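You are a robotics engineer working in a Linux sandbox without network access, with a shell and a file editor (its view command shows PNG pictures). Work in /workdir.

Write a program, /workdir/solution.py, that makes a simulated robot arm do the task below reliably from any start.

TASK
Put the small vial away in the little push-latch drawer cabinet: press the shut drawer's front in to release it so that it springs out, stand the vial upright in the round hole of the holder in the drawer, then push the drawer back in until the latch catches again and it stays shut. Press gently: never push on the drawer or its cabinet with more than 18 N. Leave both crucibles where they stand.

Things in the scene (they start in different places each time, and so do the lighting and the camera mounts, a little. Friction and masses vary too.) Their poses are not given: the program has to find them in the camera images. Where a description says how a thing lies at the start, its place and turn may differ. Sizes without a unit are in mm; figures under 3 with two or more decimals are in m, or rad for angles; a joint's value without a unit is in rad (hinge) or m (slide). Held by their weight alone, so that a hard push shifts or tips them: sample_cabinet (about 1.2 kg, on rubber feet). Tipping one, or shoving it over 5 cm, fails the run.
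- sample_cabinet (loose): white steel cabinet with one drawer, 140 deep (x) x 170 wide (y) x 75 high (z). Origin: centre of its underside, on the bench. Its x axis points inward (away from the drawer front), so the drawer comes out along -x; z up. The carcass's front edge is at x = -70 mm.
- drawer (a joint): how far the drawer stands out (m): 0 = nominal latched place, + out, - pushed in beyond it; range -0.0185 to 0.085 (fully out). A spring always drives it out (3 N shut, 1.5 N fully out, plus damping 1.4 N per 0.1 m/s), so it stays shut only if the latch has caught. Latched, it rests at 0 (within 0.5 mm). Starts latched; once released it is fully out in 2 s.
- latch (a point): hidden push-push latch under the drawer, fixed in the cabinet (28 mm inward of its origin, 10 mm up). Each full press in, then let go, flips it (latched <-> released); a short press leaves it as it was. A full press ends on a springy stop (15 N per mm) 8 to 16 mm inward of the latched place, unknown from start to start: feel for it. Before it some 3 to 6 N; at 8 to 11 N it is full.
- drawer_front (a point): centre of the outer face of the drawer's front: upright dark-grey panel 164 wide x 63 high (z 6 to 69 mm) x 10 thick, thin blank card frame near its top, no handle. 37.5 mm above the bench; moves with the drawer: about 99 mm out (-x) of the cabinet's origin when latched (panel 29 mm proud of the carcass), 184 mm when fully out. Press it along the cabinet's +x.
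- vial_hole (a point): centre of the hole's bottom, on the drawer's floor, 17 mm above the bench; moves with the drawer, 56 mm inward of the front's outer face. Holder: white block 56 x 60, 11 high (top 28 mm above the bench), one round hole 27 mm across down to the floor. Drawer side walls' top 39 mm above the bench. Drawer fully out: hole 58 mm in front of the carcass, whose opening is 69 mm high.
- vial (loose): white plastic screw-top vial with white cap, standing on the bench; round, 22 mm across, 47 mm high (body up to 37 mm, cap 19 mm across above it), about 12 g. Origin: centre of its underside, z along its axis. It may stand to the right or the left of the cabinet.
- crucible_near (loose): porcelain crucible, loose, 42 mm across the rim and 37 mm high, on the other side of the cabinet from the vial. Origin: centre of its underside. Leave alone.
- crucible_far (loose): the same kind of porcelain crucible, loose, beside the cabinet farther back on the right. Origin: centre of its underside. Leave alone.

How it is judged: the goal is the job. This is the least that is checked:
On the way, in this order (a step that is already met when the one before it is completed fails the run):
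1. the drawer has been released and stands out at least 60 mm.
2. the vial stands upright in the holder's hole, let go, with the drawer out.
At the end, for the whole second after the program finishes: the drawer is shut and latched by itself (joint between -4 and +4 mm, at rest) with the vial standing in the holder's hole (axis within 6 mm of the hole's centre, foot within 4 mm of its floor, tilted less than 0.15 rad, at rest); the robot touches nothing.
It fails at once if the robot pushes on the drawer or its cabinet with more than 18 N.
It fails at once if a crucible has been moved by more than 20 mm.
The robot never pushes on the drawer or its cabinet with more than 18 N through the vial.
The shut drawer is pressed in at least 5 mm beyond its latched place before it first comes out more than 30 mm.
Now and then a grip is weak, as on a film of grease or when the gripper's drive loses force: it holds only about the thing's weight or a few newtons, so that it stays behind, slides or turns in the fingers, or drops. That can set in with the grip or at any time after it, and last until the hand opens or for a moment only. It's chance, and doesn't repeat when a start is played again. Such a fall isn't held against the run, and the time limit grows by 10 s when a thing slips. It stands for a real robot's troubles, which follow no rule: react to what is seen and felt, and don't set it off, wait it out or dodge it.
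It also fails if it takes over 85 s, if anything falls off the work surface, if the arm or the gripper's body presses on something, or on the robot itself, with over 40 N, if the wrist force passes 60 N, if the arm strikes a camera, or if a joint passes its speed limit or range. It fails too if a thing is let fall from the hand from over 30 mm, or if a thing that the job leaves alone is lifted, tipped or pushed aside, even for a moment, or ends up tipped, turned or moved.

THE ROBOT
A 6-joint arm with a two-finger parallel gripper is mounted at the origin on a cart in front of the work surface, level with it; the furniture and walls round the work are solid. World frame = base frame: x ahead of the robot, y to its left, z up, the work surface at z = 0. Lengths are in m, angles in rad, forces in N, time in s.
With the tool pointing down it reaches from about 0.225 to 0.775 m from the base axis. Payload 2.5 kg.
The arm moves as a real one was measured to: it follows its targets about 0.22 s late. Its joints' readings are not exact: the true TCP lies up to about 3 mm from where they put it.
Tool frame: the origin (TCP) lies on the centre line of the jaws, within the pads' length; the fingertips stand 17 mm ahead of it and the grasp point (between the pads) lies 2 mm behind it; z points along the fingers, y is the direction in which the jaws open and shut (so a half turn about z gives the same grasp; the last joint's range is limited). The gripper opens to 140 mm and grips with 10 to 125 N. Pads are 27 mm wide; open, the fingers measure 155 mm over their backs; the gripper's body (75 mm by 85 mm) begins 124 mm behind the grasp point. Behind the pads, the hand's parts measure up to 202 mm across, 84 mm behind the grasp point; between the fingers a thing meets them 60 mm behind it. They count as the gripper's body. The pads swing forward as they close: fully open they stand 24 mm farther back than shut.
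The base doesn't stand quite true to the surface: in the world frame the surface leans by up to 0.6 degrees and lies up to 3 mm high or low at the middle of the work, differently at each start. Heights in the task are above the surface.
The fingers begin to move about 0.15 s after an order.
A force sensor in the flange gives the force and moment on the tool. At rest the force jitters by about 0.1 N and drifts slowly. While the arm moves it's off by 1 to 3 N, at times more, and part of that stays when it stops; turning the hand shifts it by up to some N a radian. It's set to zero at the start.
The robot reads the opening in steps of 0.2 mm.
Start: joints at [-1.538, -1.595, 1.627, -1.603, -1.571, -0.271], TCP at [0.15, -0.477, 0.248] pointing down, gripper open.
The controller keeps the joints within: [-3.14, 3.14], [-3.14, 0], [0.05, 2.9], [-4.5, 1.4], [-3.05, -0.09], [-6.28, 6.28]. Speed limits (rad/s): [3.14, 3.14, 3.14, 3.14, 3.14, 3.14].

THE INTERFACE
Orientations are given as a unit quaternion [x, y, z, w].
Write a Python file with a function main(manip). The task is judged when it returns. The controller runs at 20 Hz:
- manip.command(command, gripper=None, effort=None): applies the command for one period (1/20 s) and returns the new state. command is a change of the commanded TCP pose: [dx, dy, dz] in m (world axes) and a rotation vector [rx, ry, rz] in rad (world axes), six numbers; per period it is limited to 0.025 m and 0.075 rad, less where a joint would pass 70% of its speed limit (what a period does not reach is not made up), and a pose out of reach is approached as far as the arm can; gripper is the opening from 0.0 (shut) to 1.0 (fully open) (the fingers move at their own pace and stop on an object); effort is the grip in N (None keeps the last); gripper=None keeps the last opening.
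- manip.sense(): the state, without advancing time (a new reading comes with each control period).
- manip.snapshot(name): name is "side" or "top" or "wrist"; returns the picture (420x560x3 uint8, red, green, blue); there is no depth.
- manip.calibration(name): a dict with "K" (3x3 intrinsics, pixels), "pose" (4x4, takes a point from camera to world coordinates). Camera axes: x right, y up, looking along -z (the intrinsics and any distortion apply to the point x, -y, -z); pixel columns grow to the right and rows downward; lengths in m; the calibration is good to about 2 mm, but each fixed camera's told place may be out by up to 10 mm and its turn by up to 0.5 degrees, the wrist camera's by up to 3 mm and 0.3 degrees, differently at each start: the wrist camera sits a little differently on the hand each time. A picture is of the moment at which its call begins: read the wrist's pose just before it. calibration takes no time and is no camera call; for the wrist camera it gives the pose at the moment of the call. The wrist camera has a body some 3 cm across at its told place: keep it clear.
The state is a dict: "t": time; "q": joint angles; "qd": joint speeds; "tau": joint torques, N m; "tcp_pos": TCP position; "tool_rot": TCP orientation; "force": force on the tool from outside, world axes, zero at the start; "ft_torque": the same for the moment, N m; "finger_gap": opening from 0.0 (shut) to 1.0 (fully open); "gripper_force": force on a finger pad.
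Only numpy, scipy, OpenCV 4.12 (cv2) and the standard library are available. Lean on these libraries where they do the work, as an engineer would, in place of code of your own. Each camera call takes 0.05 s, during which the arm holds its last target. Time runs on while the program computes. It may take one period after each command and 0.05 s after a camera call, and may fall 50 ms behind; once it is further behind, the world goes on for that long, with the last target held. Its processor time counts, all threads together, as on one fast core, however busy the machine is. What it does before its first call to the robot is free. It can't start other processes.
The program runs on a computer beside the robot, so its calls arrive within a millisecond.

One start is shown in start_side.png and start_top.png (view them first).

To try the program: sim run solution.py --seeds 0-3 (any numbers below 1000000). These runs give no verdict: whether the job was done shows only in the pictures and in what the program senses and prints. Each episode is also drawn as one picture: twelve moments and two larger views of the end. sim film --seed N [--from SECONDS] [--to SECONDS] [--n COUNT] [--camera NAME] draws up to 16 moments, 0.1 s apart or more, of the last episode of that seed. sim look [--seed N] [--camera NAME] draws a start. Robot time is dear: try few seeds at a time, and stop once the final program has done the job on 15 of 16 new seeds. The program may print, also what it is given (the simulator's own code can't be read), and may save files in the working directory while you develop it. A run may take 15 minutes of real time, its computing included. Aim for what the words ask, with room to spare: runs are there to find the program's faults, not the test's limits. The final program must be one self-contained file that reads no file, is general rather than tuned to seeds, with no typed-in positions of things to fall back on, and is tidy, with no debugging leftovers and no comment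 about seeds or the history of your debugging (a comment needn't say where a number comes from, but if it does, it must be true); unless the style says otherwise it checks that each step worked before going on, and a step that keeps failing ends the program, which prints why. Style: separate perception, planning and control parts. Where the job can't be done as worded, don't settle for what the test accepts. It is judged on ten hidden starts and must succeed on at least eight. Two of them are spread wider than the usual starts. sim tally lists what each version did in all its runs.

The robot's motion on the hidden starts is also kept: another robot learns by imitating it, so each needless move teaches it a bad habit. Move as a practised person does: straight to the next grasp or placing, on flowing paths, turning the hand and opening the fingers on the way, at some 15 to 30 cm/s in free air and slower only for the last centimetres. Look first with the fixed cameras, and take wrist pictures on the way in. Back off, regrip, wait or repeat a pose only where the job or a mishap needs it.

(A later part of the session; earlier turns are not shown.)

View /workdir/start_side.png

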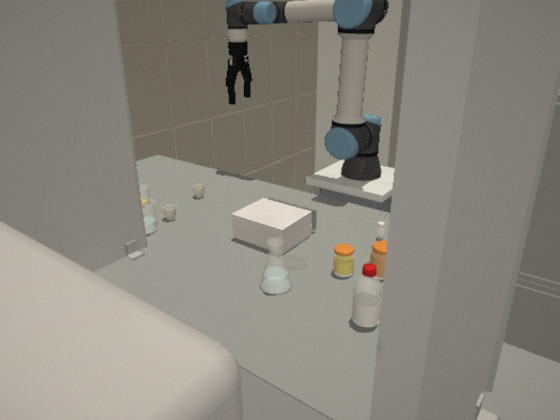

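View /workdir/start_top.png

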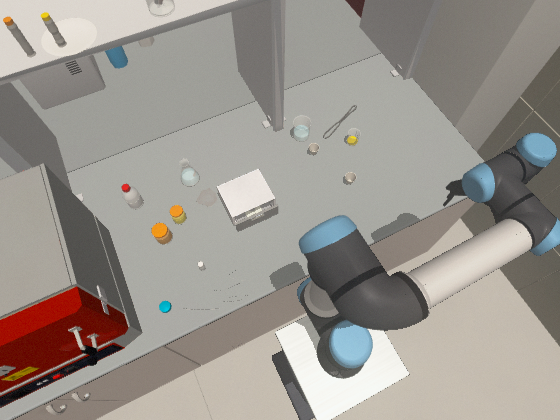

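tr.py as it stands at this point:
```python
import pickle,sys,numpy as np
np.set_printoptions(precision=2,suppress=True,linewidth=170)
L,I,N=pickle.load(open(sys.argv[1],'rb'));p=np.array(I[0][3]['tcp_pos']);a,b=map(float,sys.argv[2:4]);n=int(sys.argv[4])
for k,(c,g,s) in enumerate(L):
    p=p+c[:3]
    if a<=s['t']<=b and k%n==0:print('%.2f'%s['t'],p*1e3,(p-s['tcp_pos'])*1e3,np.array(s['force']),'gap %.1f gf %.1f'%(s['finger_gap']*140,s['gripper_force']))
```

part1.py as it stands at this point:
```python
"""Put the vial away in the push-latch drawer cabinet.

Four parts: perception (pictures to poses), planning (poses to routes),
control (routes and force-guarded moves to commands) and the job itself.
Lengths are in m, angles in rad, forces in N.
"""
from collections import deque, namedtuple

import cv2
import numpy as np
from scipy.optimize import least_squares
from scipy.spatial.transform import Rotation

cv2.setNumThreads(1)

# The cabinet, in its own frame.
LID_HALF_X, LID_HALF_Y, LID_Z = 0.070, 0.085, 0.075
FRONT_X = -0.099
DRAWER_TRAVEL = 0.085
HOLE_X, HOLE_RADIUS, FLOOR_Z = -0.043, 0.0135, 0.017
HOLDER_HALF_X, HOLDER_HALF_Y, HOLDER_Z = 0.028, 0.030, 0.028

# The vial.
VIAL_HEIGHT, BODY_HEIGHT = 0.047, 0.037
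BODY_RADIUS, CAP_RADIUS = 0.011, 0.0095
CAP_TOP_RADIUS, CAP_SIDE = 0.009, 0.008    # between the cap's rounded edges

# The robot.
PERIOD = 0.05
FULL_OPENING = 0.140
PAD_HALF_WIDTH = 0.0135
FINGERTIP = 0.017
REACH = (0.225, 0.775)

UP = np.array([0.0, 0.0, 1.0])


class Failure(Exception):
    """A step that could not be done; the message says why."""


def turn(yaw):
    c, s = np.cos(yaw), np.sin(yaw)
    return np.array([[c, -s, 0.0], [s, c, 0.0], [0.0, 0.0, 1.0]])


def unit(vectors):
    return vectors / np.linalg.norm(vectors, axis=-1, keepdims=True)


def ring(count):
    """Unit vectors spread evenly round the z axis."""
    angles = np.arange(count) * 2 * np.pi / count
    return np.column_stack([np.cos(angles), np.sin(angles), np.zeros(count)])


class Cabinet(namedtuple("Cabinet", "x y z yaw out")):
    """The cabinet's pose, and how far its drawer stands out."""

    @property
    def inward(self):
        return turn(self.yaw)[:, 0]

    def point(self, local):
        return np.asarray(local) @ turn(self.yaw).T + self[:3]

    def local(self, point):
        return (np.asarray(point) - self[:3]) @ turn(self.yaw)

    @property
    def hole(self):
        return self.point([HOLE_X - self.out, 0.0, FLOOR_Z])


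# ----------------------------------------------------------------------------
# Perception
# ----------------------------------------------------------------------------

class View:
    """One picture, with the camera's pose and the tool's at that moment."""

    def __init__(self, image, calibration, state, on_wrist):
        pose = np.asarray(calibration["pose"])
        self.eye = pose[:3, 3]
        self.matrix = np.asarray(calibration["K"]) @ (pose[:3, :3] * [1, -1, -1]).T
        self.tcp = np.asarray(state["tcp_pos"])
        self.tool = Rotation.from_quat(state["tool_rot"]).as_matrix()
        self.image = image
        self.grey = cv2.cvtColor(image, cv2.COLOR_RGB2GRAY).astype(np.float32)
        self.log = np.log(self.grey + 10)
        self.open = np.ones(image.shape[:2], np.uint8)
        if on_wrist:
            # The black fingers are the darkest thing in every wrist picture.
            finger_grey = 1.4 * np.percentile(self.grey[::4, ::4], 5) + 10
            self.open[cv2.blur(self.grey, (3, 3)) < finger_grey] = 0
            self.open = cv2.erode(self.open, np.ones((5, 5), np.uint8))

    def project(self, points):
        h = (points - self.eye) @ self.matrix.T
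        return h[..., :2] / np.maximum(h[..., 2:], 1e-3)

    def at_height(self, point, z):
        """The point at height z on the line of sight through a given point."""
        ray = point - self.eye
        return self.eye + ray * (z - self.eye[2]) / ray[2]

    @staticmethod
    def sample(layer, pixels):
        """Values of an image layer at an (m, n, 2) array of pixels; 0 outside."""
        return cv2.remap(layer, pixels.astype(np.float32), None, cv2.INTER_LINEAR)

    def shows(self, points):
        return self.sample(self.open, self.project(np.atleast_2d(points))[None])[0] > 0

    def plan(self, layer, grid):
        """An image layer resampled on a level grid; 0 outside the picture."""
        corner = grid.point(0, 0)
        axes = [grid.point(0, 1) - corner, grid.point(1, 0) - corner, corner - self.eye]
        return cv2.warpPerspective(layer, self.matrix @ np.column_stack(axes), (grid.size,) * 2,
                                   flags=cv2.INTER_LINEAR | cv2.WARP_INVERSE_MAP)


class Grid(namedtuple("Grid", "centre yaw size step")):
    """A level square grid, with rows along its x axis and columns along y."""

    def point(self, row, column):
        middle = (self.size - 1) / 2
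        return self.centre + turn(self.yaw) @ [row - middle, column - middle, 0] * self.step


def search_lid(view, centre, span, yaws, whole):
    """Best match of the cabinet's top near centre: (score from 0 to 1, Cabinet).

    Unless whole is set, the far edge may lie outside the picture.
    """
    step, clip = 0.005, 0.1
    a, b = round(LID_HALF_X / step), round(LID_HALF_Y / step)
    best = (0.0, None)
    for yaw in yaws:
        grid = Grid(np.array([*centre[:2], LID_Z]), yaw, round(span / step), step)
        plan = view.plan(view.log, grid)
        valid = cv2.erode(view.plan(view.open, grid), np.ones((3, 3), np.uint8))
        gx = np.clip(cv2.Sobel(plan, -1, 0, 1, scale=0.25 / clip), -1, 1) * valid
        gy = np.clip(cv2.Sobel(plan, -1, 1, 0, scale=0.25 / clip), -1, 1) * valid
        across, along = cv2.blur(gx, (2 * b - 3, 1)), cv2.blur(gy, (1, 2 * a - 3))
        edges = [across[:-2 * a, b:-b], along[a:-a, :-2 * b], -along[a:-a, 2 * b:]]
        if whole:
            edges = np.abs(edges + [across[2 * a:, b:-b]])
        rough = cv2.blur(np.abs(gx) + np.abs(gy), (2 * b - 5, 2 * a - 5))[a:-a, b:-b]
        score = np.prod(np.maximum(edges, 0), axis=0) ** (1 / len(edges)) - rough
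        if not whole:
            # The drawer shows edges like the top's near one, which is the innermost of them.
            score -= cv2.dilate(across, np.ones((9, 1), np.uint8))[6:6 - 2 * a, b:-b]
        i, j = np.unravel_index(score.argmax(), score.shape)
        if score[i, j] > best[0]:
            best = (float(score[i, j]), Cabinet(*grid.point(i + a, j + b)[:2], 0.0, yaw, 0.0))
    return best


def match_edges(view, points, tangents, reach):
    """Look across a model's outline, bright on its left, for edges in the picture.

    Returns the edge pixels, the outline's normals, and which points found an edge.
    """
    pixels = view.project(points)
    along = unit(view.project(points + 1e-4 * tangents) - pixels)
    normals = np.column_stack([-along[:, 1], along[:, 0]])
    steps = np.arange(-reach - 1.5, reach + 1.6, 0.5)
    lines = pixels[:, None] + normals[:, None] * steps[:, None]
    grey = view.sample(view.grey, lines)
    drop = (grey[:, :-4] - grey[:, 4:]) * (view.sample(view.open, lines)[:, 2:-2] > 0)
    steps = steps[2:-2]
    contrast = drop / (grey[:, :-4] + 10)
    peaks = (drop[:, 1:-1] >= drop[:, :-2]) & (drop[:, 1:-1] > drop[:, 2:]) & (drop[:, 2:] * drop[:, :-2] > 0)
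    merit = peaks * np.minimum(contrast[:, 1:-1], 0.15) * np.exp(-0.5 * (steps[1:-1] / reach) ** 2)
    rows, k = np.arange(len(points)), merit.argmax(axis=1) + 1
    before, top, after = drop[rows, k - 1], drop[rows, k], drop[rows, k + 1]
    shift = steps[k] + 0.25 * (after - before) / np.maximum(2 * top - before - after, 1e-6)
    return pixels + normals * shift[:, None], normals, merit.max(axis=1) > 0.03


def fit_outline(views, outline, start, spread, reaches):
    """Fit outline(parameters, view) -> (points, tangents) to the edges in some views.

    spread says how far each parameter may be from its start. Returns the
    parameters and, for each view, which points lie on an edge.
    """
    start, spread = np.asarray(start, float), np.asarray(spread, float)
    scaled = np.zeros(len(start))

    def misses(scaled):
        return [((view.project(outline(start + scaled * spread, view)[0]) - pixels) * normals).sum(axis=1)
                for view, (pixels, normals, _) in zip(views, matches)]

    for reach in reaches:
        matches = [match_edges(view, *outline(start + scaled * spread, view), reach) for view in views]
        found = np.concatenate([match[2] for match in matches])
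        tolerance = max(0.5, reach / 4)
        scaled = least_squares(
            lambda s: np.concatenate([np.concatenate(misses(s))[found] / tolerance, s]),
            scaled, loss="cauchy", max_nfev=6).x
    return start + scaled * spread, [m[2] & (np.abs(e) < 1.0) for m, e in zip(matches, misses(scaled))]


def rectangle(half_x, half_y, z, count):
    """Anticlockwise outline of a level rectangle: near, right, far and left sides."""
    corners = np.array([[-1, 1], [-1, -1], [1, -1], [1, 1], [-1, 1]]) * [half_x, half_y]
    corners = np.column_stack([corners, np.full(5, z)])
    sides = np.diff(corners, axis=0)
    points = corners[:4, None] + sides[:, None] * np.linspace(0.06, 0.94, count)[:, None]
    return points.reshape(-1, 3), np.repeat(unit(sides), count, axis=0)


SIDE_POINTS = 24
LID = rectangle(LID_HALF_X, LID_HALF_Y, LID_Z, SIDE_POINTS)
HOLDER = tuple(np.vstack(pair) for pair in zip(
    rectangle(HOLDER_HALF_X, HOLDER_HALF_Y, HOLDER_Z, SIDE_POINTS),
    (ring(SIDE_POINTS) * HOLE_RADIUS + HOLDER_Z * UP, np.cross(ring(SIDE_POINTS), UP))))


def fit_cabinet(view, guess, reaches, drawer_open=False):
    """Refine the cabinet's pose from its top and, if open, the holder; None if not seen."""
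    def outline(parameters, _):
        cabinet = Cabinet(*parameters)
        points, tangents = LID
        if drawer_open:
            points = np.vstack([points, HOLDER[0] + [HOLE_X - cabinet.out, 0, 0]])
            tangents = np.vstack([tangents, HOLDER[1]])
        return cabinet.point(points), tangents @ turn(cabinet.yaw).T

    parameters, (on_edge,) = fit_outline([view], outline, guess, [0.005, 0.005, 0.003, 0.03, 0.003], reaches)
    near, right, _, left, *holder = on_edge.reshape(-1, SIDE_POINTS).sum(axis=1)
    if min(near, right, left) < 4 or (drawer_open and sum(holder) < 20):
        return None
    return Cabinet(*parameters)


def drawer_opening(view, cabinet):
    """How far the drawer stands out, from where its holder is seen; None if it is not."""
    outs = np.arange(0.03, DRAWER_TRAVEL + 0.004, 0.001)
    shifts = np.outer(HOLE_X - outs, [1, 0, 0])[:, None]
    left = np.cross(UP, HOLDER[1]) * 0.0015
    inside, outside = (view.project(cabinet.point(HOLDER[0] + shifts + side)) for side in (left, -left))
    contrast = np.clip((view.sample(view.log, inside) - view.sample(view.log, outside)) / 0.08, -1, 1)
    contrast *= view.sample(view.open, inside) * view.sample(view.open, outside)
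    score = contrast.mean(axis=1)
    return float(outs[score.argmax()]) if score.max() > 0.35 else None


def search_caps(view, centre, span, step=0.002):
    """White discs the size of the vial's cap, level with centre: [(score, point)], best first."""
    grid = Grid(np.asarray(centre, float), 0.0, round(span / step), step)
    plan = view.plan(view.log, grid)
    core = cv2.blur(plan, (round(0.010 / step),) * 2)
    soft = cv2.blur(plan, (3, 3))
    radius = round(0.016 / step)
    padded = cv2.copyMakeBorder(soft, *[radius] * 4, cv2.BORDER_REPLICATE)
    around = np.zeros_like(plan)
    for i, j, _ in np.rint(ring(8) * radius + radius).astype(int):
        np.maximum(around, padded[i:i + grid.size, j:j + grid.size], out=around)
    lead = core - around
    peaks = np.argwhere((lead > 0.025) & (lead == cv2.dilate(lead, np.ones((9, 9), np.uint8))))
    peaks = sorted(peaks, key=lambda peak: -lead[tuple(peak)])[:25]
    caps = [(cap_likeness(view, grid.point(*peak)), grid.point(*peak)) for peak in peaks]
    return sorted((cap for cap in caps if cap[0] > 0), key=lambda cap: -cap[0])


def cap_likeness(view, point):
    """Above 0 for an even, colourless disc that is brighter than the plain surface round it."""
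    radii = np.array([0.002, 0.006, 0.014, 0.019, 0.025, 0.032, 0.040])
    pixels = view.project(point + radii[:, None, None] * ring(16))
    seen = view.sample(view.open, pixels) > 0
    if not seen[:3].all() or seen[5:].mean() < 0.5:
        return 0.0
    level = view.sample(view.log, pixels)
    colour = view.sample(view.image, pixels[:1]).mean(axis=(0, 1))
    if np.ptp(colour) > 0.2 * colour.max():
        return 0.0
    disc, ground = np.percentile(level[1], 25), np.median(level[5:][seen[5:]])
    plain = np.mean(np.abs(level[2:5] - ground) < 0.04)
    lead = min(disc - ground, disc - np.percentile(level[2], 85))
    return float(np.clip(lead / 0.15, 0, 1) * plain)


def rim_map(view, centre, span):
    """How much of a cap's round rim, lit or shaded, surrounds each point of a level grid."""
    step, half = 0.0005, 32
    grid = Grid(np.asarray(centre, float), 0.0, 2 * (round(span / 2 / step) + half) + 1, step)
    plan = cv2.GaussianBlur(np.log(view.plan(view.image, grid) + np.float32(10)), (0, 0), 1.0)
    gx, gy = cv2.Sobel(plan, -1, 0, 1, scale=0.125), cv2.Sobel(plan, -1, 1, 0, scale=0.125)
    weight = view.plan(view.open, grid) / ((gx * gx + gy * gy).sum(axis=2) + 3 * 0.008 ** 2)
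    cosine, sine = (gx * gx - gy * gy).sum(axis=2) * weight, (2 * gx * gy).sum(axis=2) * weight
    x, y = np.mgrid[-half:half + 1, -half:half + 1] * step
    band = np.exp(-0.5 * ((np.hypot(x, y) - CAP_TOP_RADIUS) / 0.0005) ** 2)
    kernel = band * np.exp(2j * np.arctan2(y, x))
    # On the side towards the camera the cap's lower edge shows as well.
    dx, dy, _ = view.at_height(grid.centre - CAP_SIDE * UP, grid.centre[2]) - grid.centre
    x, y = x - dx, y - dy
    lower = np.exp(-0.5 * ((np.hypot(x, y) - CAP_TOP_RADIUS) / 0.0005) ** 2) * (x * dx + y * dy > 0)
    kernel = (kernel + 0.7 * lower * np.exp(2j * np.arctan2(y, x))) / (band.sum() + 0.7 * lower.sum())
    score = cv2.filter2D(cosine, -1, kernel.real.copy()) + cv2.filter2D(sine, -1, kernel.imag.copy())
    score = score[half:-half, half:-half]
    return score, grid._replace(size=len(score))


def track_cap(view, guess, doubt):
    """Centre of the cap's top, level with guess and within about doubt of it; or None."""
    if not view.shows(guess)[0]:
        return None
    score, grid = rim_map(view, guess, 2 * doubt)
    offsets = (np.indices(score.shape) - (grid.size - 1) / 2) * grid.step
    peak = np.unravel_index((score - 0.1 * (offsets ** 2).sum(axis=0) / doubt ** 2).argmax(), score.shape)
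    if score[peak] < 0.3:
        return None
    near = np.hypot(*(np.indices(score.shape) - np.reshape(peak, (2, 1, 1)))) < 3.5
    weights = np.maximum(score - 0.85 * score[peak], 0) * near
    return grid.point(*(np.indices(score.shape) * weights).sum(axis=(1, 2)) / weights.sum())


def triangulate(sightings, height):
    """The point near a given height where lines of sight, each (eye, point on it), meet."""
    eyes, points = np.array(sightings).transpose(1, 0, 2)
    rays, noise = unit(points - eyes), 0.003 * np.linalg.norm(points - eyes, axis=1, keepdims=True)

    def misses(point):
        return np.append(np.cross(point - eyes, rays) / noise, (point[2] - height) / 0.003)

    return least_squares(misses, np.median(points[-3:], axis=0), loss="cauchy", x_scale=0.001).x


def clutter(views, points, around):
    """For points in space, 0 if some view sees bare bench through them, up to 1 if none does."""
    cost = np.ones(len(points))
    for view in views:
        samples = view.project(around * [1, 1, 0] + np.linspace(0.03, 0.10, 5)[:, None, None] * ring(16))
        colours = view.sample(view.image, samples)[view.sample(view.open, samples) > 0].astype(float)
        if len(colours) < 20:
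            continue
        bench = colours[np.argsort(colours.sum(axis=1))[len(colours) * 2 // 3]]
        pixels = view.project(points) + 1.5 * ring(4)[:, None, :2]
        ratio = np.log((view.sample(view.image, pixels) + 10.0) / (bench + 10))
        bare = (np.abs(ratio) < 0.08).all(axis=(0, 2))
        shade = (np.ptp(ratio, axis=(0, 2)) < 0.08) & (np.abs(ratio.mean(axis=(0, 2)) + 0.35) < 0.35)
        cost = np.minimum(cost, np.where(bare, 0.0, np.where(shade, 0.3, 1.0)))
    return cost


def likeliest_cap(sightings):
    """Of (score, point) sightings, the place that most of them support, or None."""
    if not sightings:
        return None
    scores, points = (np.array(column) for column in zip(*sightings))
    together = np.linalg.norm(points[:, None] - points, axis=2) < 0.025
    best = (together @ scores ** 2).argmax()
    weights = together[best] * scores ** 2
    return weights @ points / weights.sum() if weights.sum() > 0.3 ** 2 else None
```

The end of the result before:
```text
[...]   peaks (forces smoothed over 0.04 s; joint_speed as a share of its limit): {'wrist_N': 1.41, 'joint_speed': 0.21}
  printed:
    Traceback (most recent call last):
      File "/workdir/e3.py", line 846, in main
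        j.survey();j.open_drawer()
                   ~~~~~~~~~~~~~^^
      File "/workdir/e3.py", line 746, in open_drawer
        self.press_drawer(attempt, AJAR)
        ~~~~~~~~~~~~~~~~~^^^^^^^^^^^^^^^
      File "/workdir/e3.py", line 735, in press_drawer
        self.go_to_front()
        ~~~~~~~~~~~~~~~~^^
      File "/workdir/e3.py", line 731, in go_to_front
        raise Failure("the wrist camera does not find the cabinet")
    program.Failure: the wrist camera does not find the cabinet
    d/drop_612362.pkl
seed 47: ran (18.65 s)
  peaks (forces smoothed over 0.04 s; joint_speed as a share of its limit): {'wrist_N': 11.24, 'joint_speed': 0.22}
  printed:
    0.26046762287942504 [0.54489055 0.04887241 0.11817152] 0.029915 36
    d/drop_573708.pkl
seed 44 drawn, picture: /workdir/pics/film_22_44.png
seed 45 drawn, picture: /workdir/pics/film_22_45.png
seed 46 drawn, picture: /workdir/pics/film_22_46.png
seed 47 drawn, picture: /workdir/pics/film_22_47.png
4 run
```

```bash
cd /workdir; python3 - <<'E'
import pickle,cv2,numpy as np
R=[]
for f in '610076 595640 581922 587753 573708'.split():
    L,I,N=pickle.load(open('d/drop_%s.pkl'%f,'rb'));R.append(np.hstack([I[k][1] for k in(-6,-3,-2)]))
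cv2.imwrite('a.png',np.vstack(R)[...,::-1])
R=[]
for f in '624505 612362 598827'.split():
    L,I,N=pickle.load(open('d/drop_%s.pkl'%f,'rb'));R.append(np.hstack([I[k][1] for k in(-7,-4,-1)]))
cv2.imwrite('b.png',np.vstack(R)[...,::-1])
E
python3 tr.py d/drop_598827.pkl 10.5 13 2
```

View /workdir/a.png

View /workdir/b.png

```text
10.55 [248. 183.  34.] [ 0.02  0.01 -1.57] [-1.5   0.55  0.4 ] gap 40.0 gf 0.0
10.65 [248. 183.  34.] [ 0.02  0.01 -0.65] [-1.18  0.63  0.69] gap 17.7 gf 0.0
10.75 [248. 183.  34.] [-0.01  0.   -0.3 ] [-1.48  0.9   0.54] gap 0.2 gf 0.0
```

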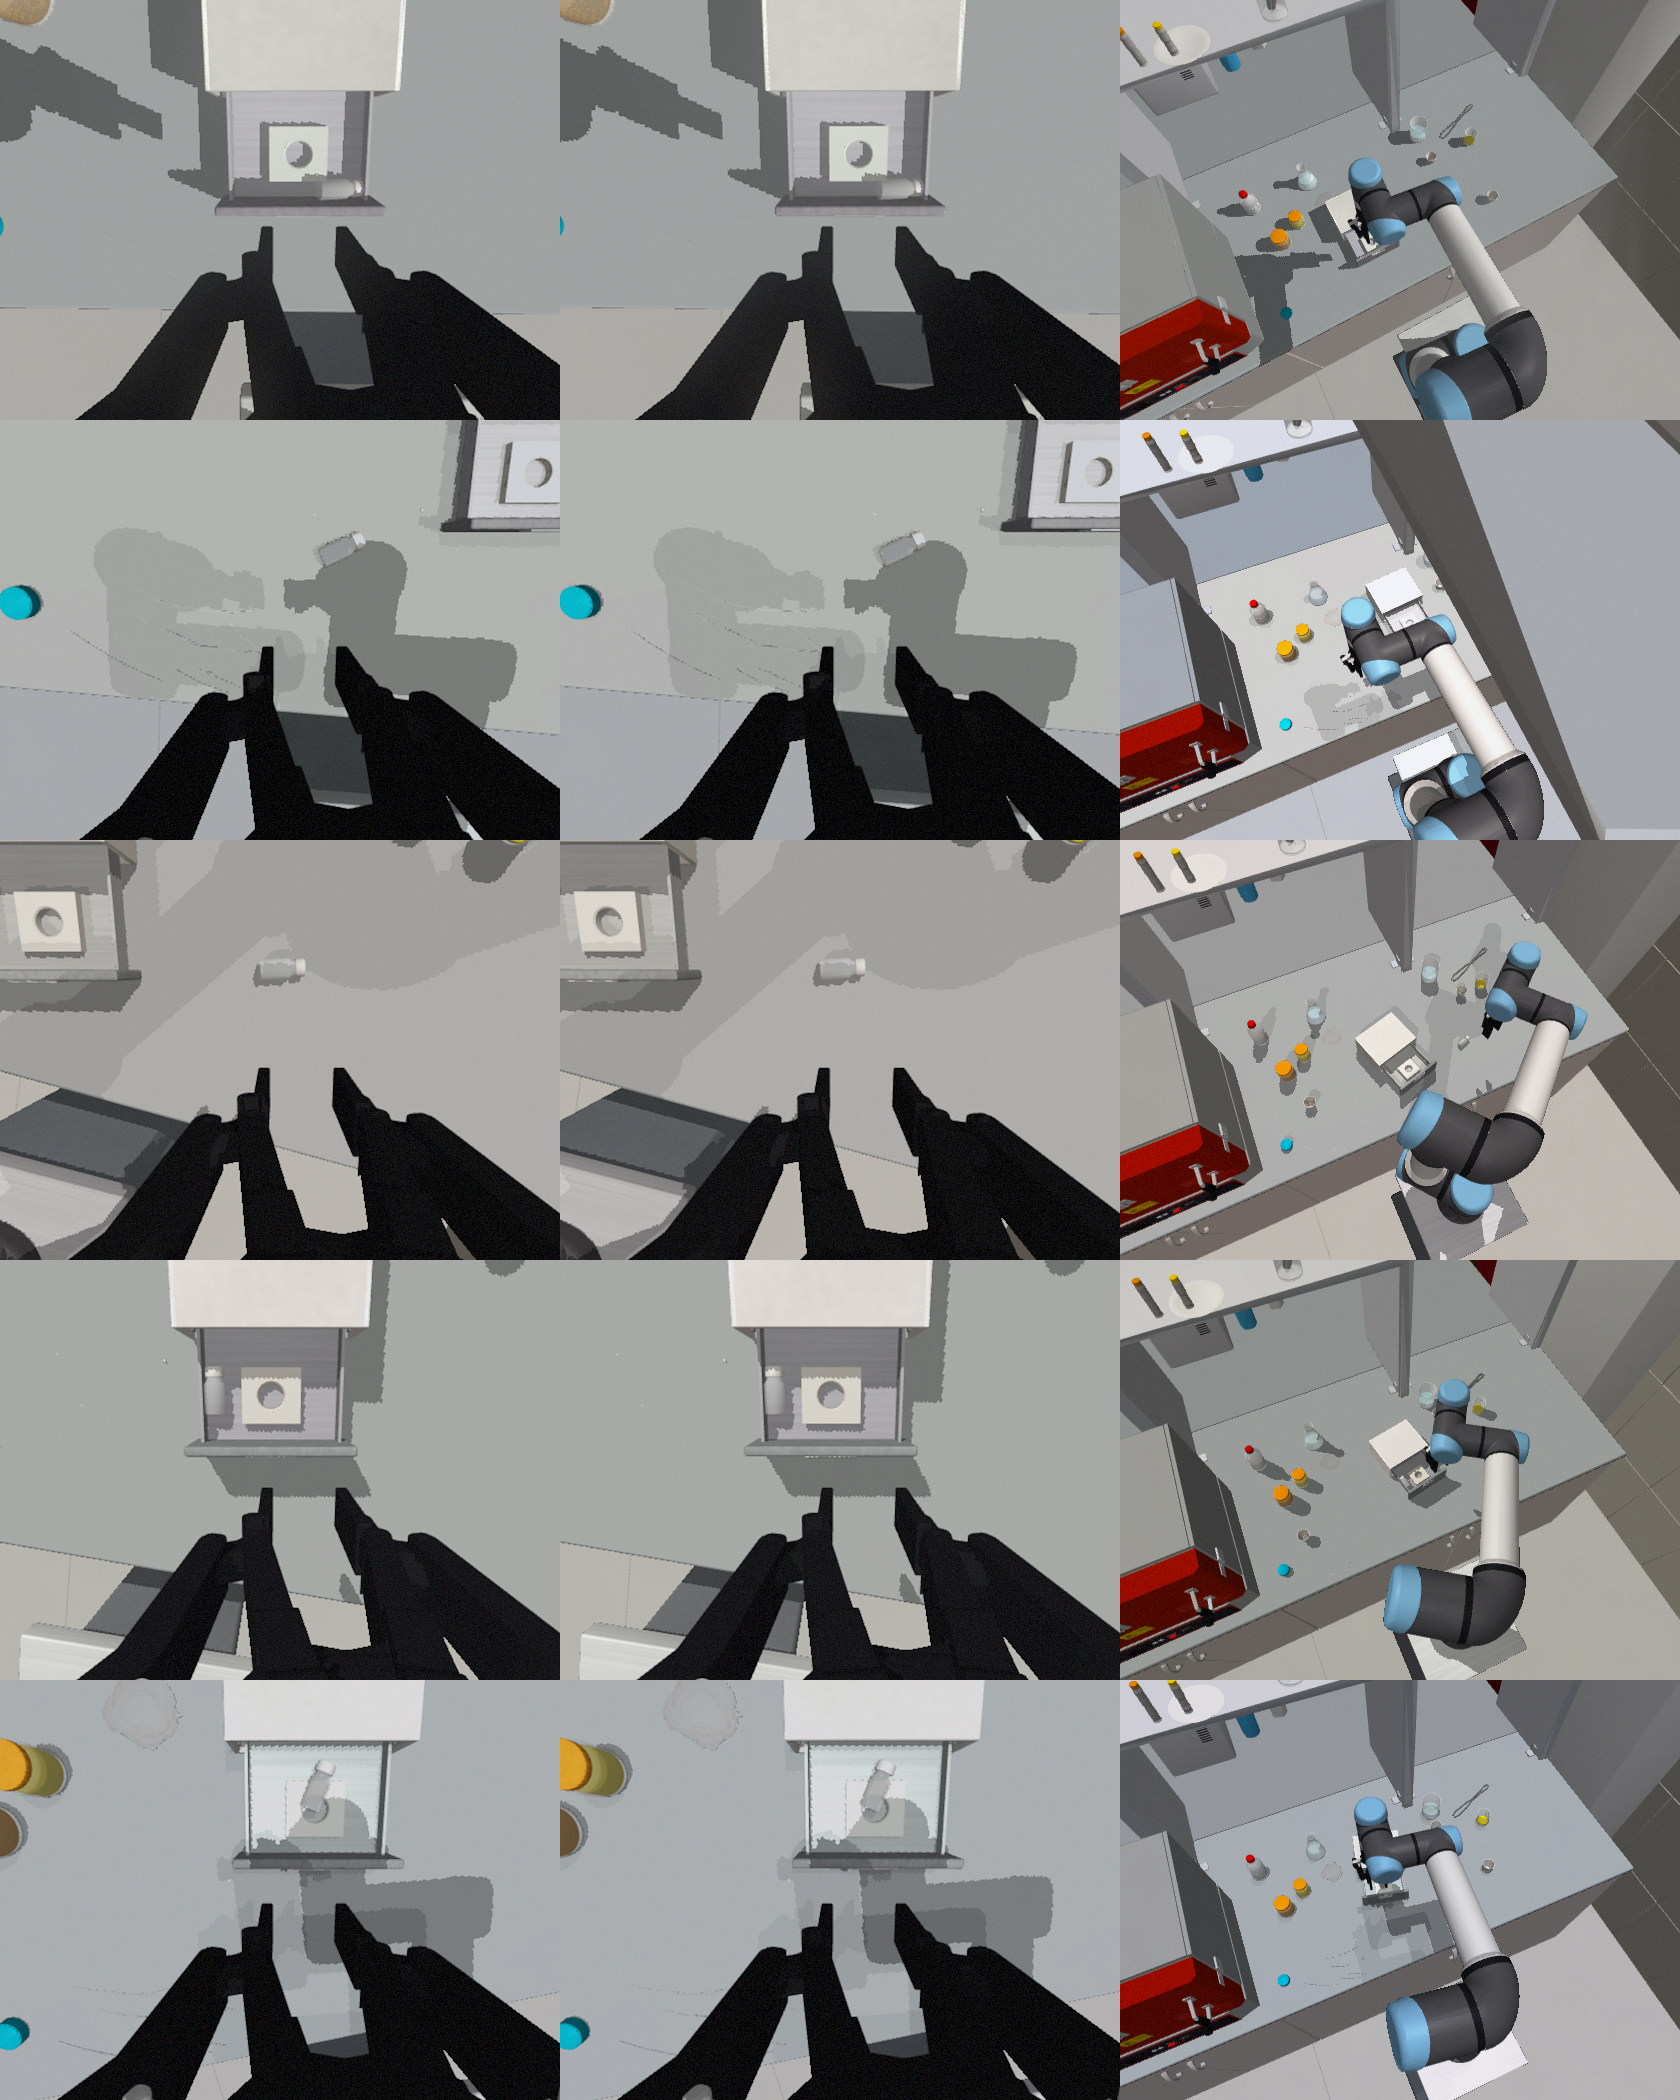

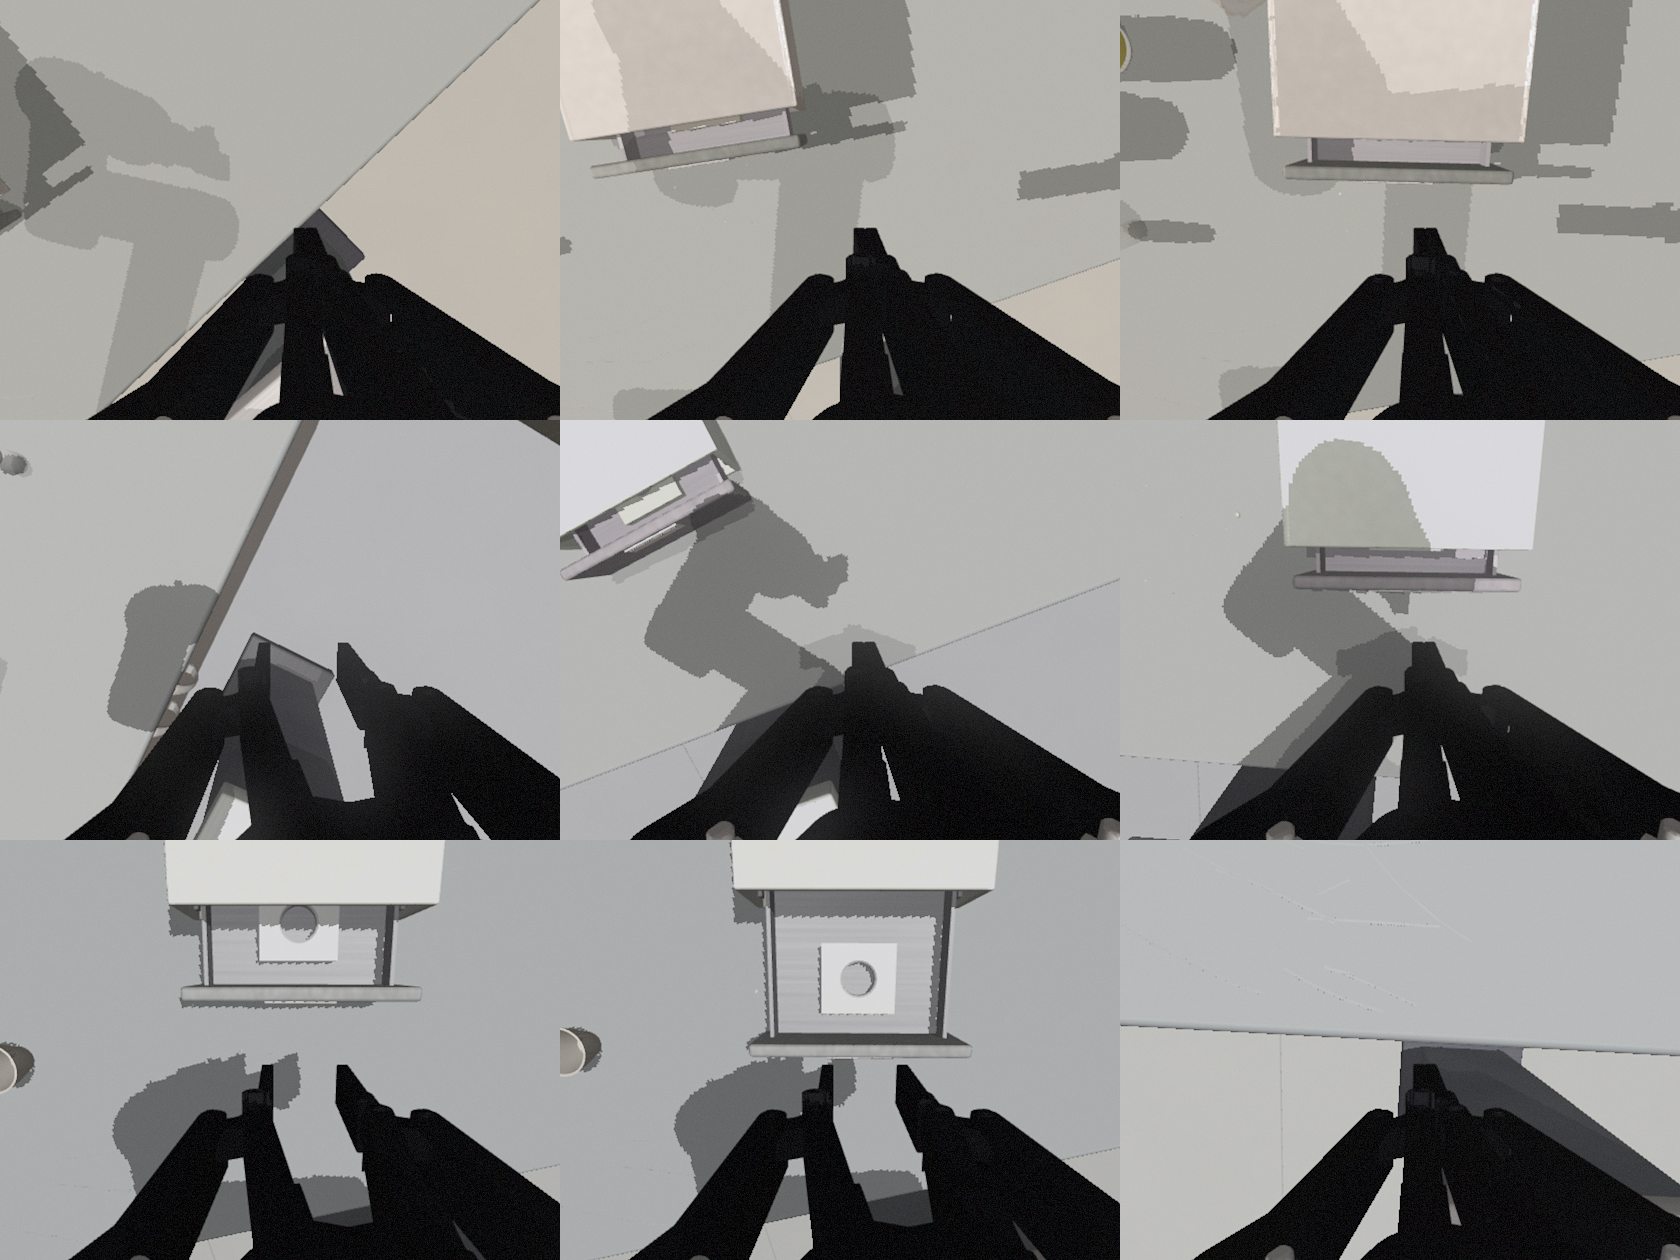

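```bash
cd /workdir; python3 - <<'E'
s=open('part1.py').read()
a=s.index("def search_lid");b=s.index("def match_edges")
s=s[:a]+'''def search_lid(view, centre, span):
    """Best match of the cabinet's whole top in a distant view: (score from 0 to 1, Cabinet)."""
    step = 0.005
    a, b = round(LID_HALF_X / step), round(LID_HALF_Y / step)
    best = (0.0, None)
    for yaw in np.arange(-0.75, 0.76, 0.05):
        grid = Grid(np.array([*centre[:2], LID_Z]), yaw, round(span / step), step)
        plan = view.plan(view.log, grid)
        gx, gy = (np.clip(cv2.Sobel(plan, -1, *order, scale=2.5), -1, 1) for order in ((0, 1), (1, 0)))
        across, along = cv2.blur(gx, (2 * b - 3, 1)), cv2.blur(gy, (1, 2 * a - 3))
        edges = across[:-2 * a, b:-b] * across[2 * a:, b:-b] * along[a:-a, :-2 * b] * along[a:-a, 2 * b:]
        rough = cv2.blur(np.abs(gx) + np.abs(gy), (2 * b - 5, 2 * a - 5))[a:-a, b:-b]
        score = np.abs(edges) ** 0.25 - rough
        i, j = np.unravel_index(score.argmax(), score.shape)
        if score[i, j] > best[0]:
            best = (float(score[i, j]), Cabinet(*grid.point(i + a, j + b)[:2], 0.0, yaw, 0.0))
    return best


def edge_field(view, grid, faint):
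    """Edges on a level grid as complex numbers: up to 1 in size, at twice the gradient's angle.

    That makes them independent of which side is brighter, which shadows change.
    """
    plan = cv2.GaussianBlur(np.log(view.plan(view.image, grid) + np.float32(10)), (0, 0), 1.0)
    gx, gy = cv2.Sobel(plan, -1, 0, 1, scale=0.125), cv2.Sobel(plan, -1, 1, 0, scale=0.125)
    xx, yy, xy = (cv2.transform(product, np.ones((1, 3))) for product in (gx * gx, gy * gy, gx * gy))
    weight = cv2.erode(view.plan(view.open, grid), np.ones((3, 3), np.uint8)) / (xx + yy + 3 * faint ** 2)
    return (xx - yy) * weight + 2j * xy * weight


def search_front(view, guess):
    """Best match of the shut cabinet's front part near a guess: (score from 0 to 1, Cabinet)."""
    step, size, reach = 0.002, 160, 25
    half_y, inset = round(LID_HALF_Y / step), 15
    centre = guess.point([-LID_HALF_X, 0.0, LID_Z])
    best = (0.0, None)

    def shifted(layer, row, column):
        i, j = size // 2 + row, size // 2 + column
        return layer[i - reach:i + reach, j - reach:j + reach]

    for yaw in guess.yaw + np.arange(-0.18, 0.19, 0.03):
        grid = Grid(centre, yaw, size, step)
        edges = edge_field(view, grid, 0.012).real.astype(np.float32)
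        across, along = cv2.blur(edges, (2 * half_y - 8, 1)), cv2.blur(-edges, (1, 2 * inset - 2))
        across, along = np.maximum(across, 0), cv2.dilate(np.maximum(along, 0), np.ones((1, 2), np.uint8))
        score = shifted(across, 0, 0) + shifted(along, inset, -half_y) + shifted(along, inset, half_y)
        score -= 0.5 * shifted(cv2.dilate(across, np.ones((13, 1), np.uint8)), 10, 0)
        for x in (FRONT_X, FRONT_X + PANEL_THICKNESS):
            seen = view.at_height(guess.point([x, 0.0, PANEL_Z]), centre[2])
            score += 0.5 * shifted(across, round((seen - centre) @ guess.inward / step), 0)
        i, j = np.unravel_index(score.argmax(), score.shape)
        if score[i, j] / 4 > best[0]:
            x, y, _ = grid.point(i + size // 2 - reach, j + size // 2 - reach) + turn(yaw)[:, 0] * LID_HALF_X
            best = (float(score[i, j] / 4), guess._replace(x=x, y=y, yaw=yaw))
    return best


'''+s[b:]
s=s.replace("FRONT_X = -0.099\n","FRONT_X, PANEL_THICKNESS, PANEL_HALF_Y, PANEL_Z = -0.099, 0.010, 0.082, 0.069\n")
s=s.replace("if min(near, right, left) < 4 or","if min(near, max(right, left)) < 6 or")
a=s.index("    plan = cv2.GaussianBlur(np.log(view.plan(view.image, grid) + np.float32(10)), (0, 0), 1.0)",s.index("def rim_map"));b=s.index("    x, y = np.mgrid[-half")
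s=s[:a]+s[b:]
s=s.replace("""    score = cv2.filter2D(cosine, -1, kernel.real.copy()) + cv2.filter2D(sine, -1, kernel.imag.copy())
    score = score[half:-half, half:-half]
""","""    score = correlate(edge_field(view, grid, 0.008), kernel)
""")
s=s.replace("def search_front(",'''def correlate(field, kernel):
    """Agreement of an edge field with a smaller one, at each place where that fits inside."""
    field, kernel = (np.dstack([z.real, z.imag]).astype(np.float32) for z in (field, kernel))
    return cv2.matchTemplate(field, kernel, cv2.TM_CCORR)


def search_front(''')
open('part1.py','w').write(s)
E
cat > t3.py <<'E'
import pickle,glob,time,sys
from part1 import *
np.set_printoptions(precision=4,suppress=True,linewidth=160)
for f in sorted(glob.glob('d/drop*')+glob.glob('d/r_*')):
    L,I,N=pickle.load(open(f,'rb'))
    V=[View(*i[1:],i[0]=='wrist') for i in I if i[3]['t']<4.5]
    r=[search_lid(v,(.5,0),.9) for v in V[:2]];print(f,[(round(a,2),np.array(b)[[0,1,3]]) for a,b in r])
    g=r[1][1]
    for v in V[2:]:
        t=time.time();sc,c=search_front(v,g);t=time.time()-t
        if sc>.15:print('   %.2f'%sc,np.array(c)[[0,1,3]],np.array(fit_cabinet(v,c,(7,3,2))),round(t,3))
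E
python3 t3.py
python3 - <<'E'
import pickle,cv2,numpy as np
R=[]
for f,(x,y) in zip('610076 595640 581922 587753 573708'.split(),[(335,187),(340,128),(282,127),(215,130),(318,108)]):
    L,I,N=pickle.load(open('d/drop_%s.pkl'%f,'rb'));R.append(cv2.resize(I[-3][1][y-45:y+45,x-45:x+45],None,fx=6,fy=6,interpolation=cv2.INTER_CUBIC))
R.append(cv2.resize(pickle.load(open('d/drop_598827.pkl','rb'))[1][1][1][:,70:490],(540,540)))
cv2.imwrite('a.png',np.vstack([np.hstack(R[:3]),np.hstack(R[3:])])[...,::-1])
E
```

View /workdir/a.png

```text
d/drop_573708.pkl [(0.92, array([ 0.6961, -0.0015, -0.2   ])), (0.95, array([ 0.6971,  0.0142, -0.25  ]))]
   0.31 [ 0.654 -0.003 -0.13 ] [ 0.6639 -0.005  -0.     -0.2332  0.    ] 0.027
   0.54 [ 0.6849 -0.0086 -0.22  ] [ 0.6862 -0.0087  0.0001 -0.2244  0.    ] 0.027
   0.82 [ 0.6892 -0.0075 -0.22  ] [ 0.6878 -0.0077  0.0009 -0.2238  0.    ] 0.027
   0.85 [ 0.6916 -0.006  -0.22  ] [ 0.6903 -0.0066  0.0012 -0.2193  0.    ] 0.028
d/drop_581922.pkl [(0.93, array([0.5888, 0.0091, 0.3   ])), (0.89, array([0.5888, 0.0091, 0.3   ]))]
   0.34 [ 0.5515 -0.016   0.3   ] None 0.025
   0.42 [0.583  0.0042 0.3   ] None 0.027
   0.76 [0.58   0.0138 0.3   ] [0.5788 0.0103 0.0067 0.2942 0.    ] 0.03
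   0.94 [0.5806 0.0118 0.3   ] [0.5803 0.0104 0.0026 0.2925 0.    ] 0.027
d/drop_587753.pkl [(0.93, array([ 0.6471, -0.0865,  0.15  ])), (0.9, array([ 0.6355, -0.0771,  0.2   ]))]
   0.30 [ 0.6034 -0.0846  0.2   ] None 0.026
   0.46 [ 0.6324 -0.0767  0.2   ] None 0.028
   0.95 [ 0.632  -0.0748  0.2   ] [ 0.6326 -0.0773  0.001   0.1941  0.    ] 0.028
   0.95 [ 0.6324 -0.0767  0.2   ] [ 0.6325 -0.0775  0.0008  0.1937  0.    ] 0.029
   0.94 [ 0.632  -0.0748  0.2   ] [ 0.6326 -0.0773  0.001   0.1947  0.    ] 0.028
d/drop_595640.pkl [(0.98, array([ 0.6858, -0.0743,  0.1   ])), (0.96, array([ 0.6858, -0.0743,  0.1   ]))]
   0.20 [ 0.6562 -0.0935  0.07  ] None 0.027
   0.30 [ 0.659  -0.0773  0.07  ] None 0.026
   0.61 [ 0.6901 -0.0669  0.1   ] [ 0.6898 -0.068  -0.0003  0.1045  0.    ] 0.028
   0.81 [ 0.6945 -0.0688  0.07  ] [ 0.6917 -0.0673 -0.0024  0.1017  0.    ] 0.031
   0.79 [ 0.6945 -0.0688  0.07  ] [ 0.6918 -0.0672 -0.0028  0.1035  0.    ] 0.028
   0.77 [ 0.6945 -0.0688  0.07  ] [ 0.6919 -0.0674 -0.0028  0.1021  0.    ] 0.028
d/drop_598827.pkl [(0.21, array([0.6552, 0.4483, 0.4   ])), (0.93, array([ 0.6147,  0.0146, -0.25  ]))]
   0.25 [ 0.5881 -0.0309 -0.28  ] None 0.026
   0.46 [ 0.5923 -0.0125 -0.19  ] None 0.026
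   0.64 [ 0.6229  0.0098 -0.22  ] [ 0.6216  0.0121  0.     -0.2353  0.    ] 0.026
   0.86 [ 0.6231  0.0114 -0.25  ] [ 0.6221  0.0117  0.0006 -0.2356  0.    ] 0.027
   0.91 [ 0.6231  0.0114 -0.25  ] [ 0.6223  0.0112  0.0015 -0.2373  0.    ] 0.027
d/drop_610076.pkl [(0.89, array([0.5975, 0.0875, 0.    ])), (0.95, array([0.6075, 0.0875, 0.    ]))]
   0.30 [0.5679 0.0643 0.06  ] None 0.026
   0.42 [0.5809 0.0758 0.03  ] [0.5816 0.0777 0.0002 0.0263 0.    ] 0.026
   0.59 [0.5963 0.0963 0.03  ] [0.5954 0.0967 0.0015 0.0239 0.    ] 0.029
   0.91 [0.5982 0.0983 0.03  ] [0.5958 0.0963 0.0012 0.0221 0.    ] 0.03
   0.92 [0.5982 0.0983 0.03  ] [0.5959 0.0963 0.0011 0.0228 0.    ] 0.028
d/drop_612362.pkl [(0.97, array([ 0.5759, -0.1306,  0.1   ])), (0.98, array([ 0.5785, -0.1187,  0.05  ]))]
   0.19 [ 0.5263 -0.1706 -0.07  ] None 0.026
   0.50 [ 0.5481 -0.1522  0.08  ] None 0.027
   0.43 [ 0.5781 -0.1257  0.08  ] None 0.029
   0.79 [ 0.5798 -0.1215  0.08  ] [ 0.5792 -0.123   0.0008  0.0821  0.    ] 0.031
   0.78 [ 0.5798 -0.1215  0.08  ] [ 0.5793 -0.123   0.0007  0.0825  0.    ] 0.029
   0.78 [ 0.5798 -0.1215  0.08  ] [ 0.5792 -0.1229  0.0008  0.0825  0.    ] 0.029
d/drop_624505.pkl [(0.88, array([ 0.6129,  0.0409, -0.2   ])), (0.87, array([ 0.6039,  0.0328, -0.25  ]))]
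   0.27 [ 0.5911  0.0243 -0.19  ] None 0.026
   0.51 [ 0.6114  0.0528 -0.22  ] [ 0.6122  0.0571  0.0004 -0.2242  0.    ] 0.03
   0.67 [ 0.6123  0.0567 -0.22  ] [ 0.6115  0.0547  0.0043 -0.2233  0.    ] 0.028
   0.85 [ 0.6162  0.0558 -0.22  ] [ 0.6123  0.054   0.0046 -0.2251  0.    ] 0.026
   0.85 [ 0.6162  0.0558 -0.22  ] [ 0.6123  0.0541  0.0047 -0.2257  0.    ] 0.028
   0.83 [ 0.6162  0.0558 -0.22  ] [ 0.6124  0.054   0.0046 -0.2257  0.    ] 0.03
d/r_568777.pkl [(0.96, array([0.5558, 0.1149, 0.25  ])), (0.97, array([0.5692, 0.1028, 0.25  ]))]
   0.39 [0.5403 0.0769 0.28  ] None 0.027
   0.38 [0.571  0.0919 0.25  ] None 0.027
   0.70 [0.5669 0.1075 0.28  ] [0.5668 0.1063 0.0003 0.2789 0.    ] 0.028
   0.89 [0.5675 0.1055 0.25  ] [ 0.5672  0.1058 -0.0002  0.2795  0.    ] 0.028
   0.92 [0.5669 0.1075 0.28  ] [ 0.5671  0.1057 -0.0002  0.2804  0.    ] 0.027
   0.93 [0.5669 0.1075 0.28  ] [ 0.567   0.1056 -0.0001  0.2821  0.    ] 0.029
d/r_582930.pkl [(0.94, array([ 0.6706,  0.0519, -0.25  ])), (0.95, array([ 0.6616,  0.0573, -0.3   ]))]
   0.31 [ 0.6423  0.0099 -0.33  ] None 0.017
   0.45 [ 0.6512  0.0174 -0.33  ] None 0.018
   0.60 [ 0.6557  0.0307 -0.33  ] None 0.017
   0.86 [ 0.6667  0.0568 -0.3   ] [ 0.6644  0.0582  0.0033 -0.2801  0.    ] 0.02
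   0.86 [ 0.6667  0.0568 -0.3   ] [ 0.6643  0.0582  0.0035 -0.2821  0.    ] 0.019
   0.86 [ 0.6667  0.0568 -0.3   ] [ 0.6642  0.0581  0.0034 -0.2814  0.    ] 0.03
d/r_590017.pkl [(0.94, array([ 0.6   , -0.1477,  0.05  ])), (0.95, array([ 0.5975, -0.1375,  0.    ]))]
   0.42 [ 0.572  -0.1619  0.06  ] [ 0.5691 -0.1612 -0.0003  0.0555  0.    ] 0.028
   0.42 [ 0.6028 -0.14    0.06  ] None 0.027
   0.76 [ 0.6027 -0.138   0.06  ] [ 0.6015 -0.1385 -0.0008  0.0578  0.    ] 0.026
   0.79 [ 0.6046 -0.1402  0.03  ] [ 0.6029 -0.1388 -0.0021  0.0592  0.    ] 0.027
d/r_601861.pkl [(0.94, array([ 0.6076,  0.0688, -0.3   ])), (0.92, array([ 0.6284,  0.0885, -0.25  ]))]
   0.21 [ 0.5908  0.0736 -0.16  ] None 0.028
   0.51 [ 0.5977  0.0712 -0.19  ] [ 0.5976  0.0715  0.     -0.242   0.    ] 0.03
   0.67 [ 0.5999  0.07   -0.25  ] [ 0.5984  0.0712  0.     -0.2352  0.    ] 0.03
   0.92 [ 0.6019  0.0695 -0.25  ] [ 0.5989  0.0705 -0.0005 -0.2377  0.    ] 0.032
   0.92 [ 0.6019  0.0695 -0.25  ] [ 0.5987  0.0703 -0.0006 -0.2385  0.    ] 0.032
   0.91 [ 0.6023  0.0714 -0.25  ] [ 0.5989  0.0703 -0.0009 -0.2383  0.    ] 0.032
```

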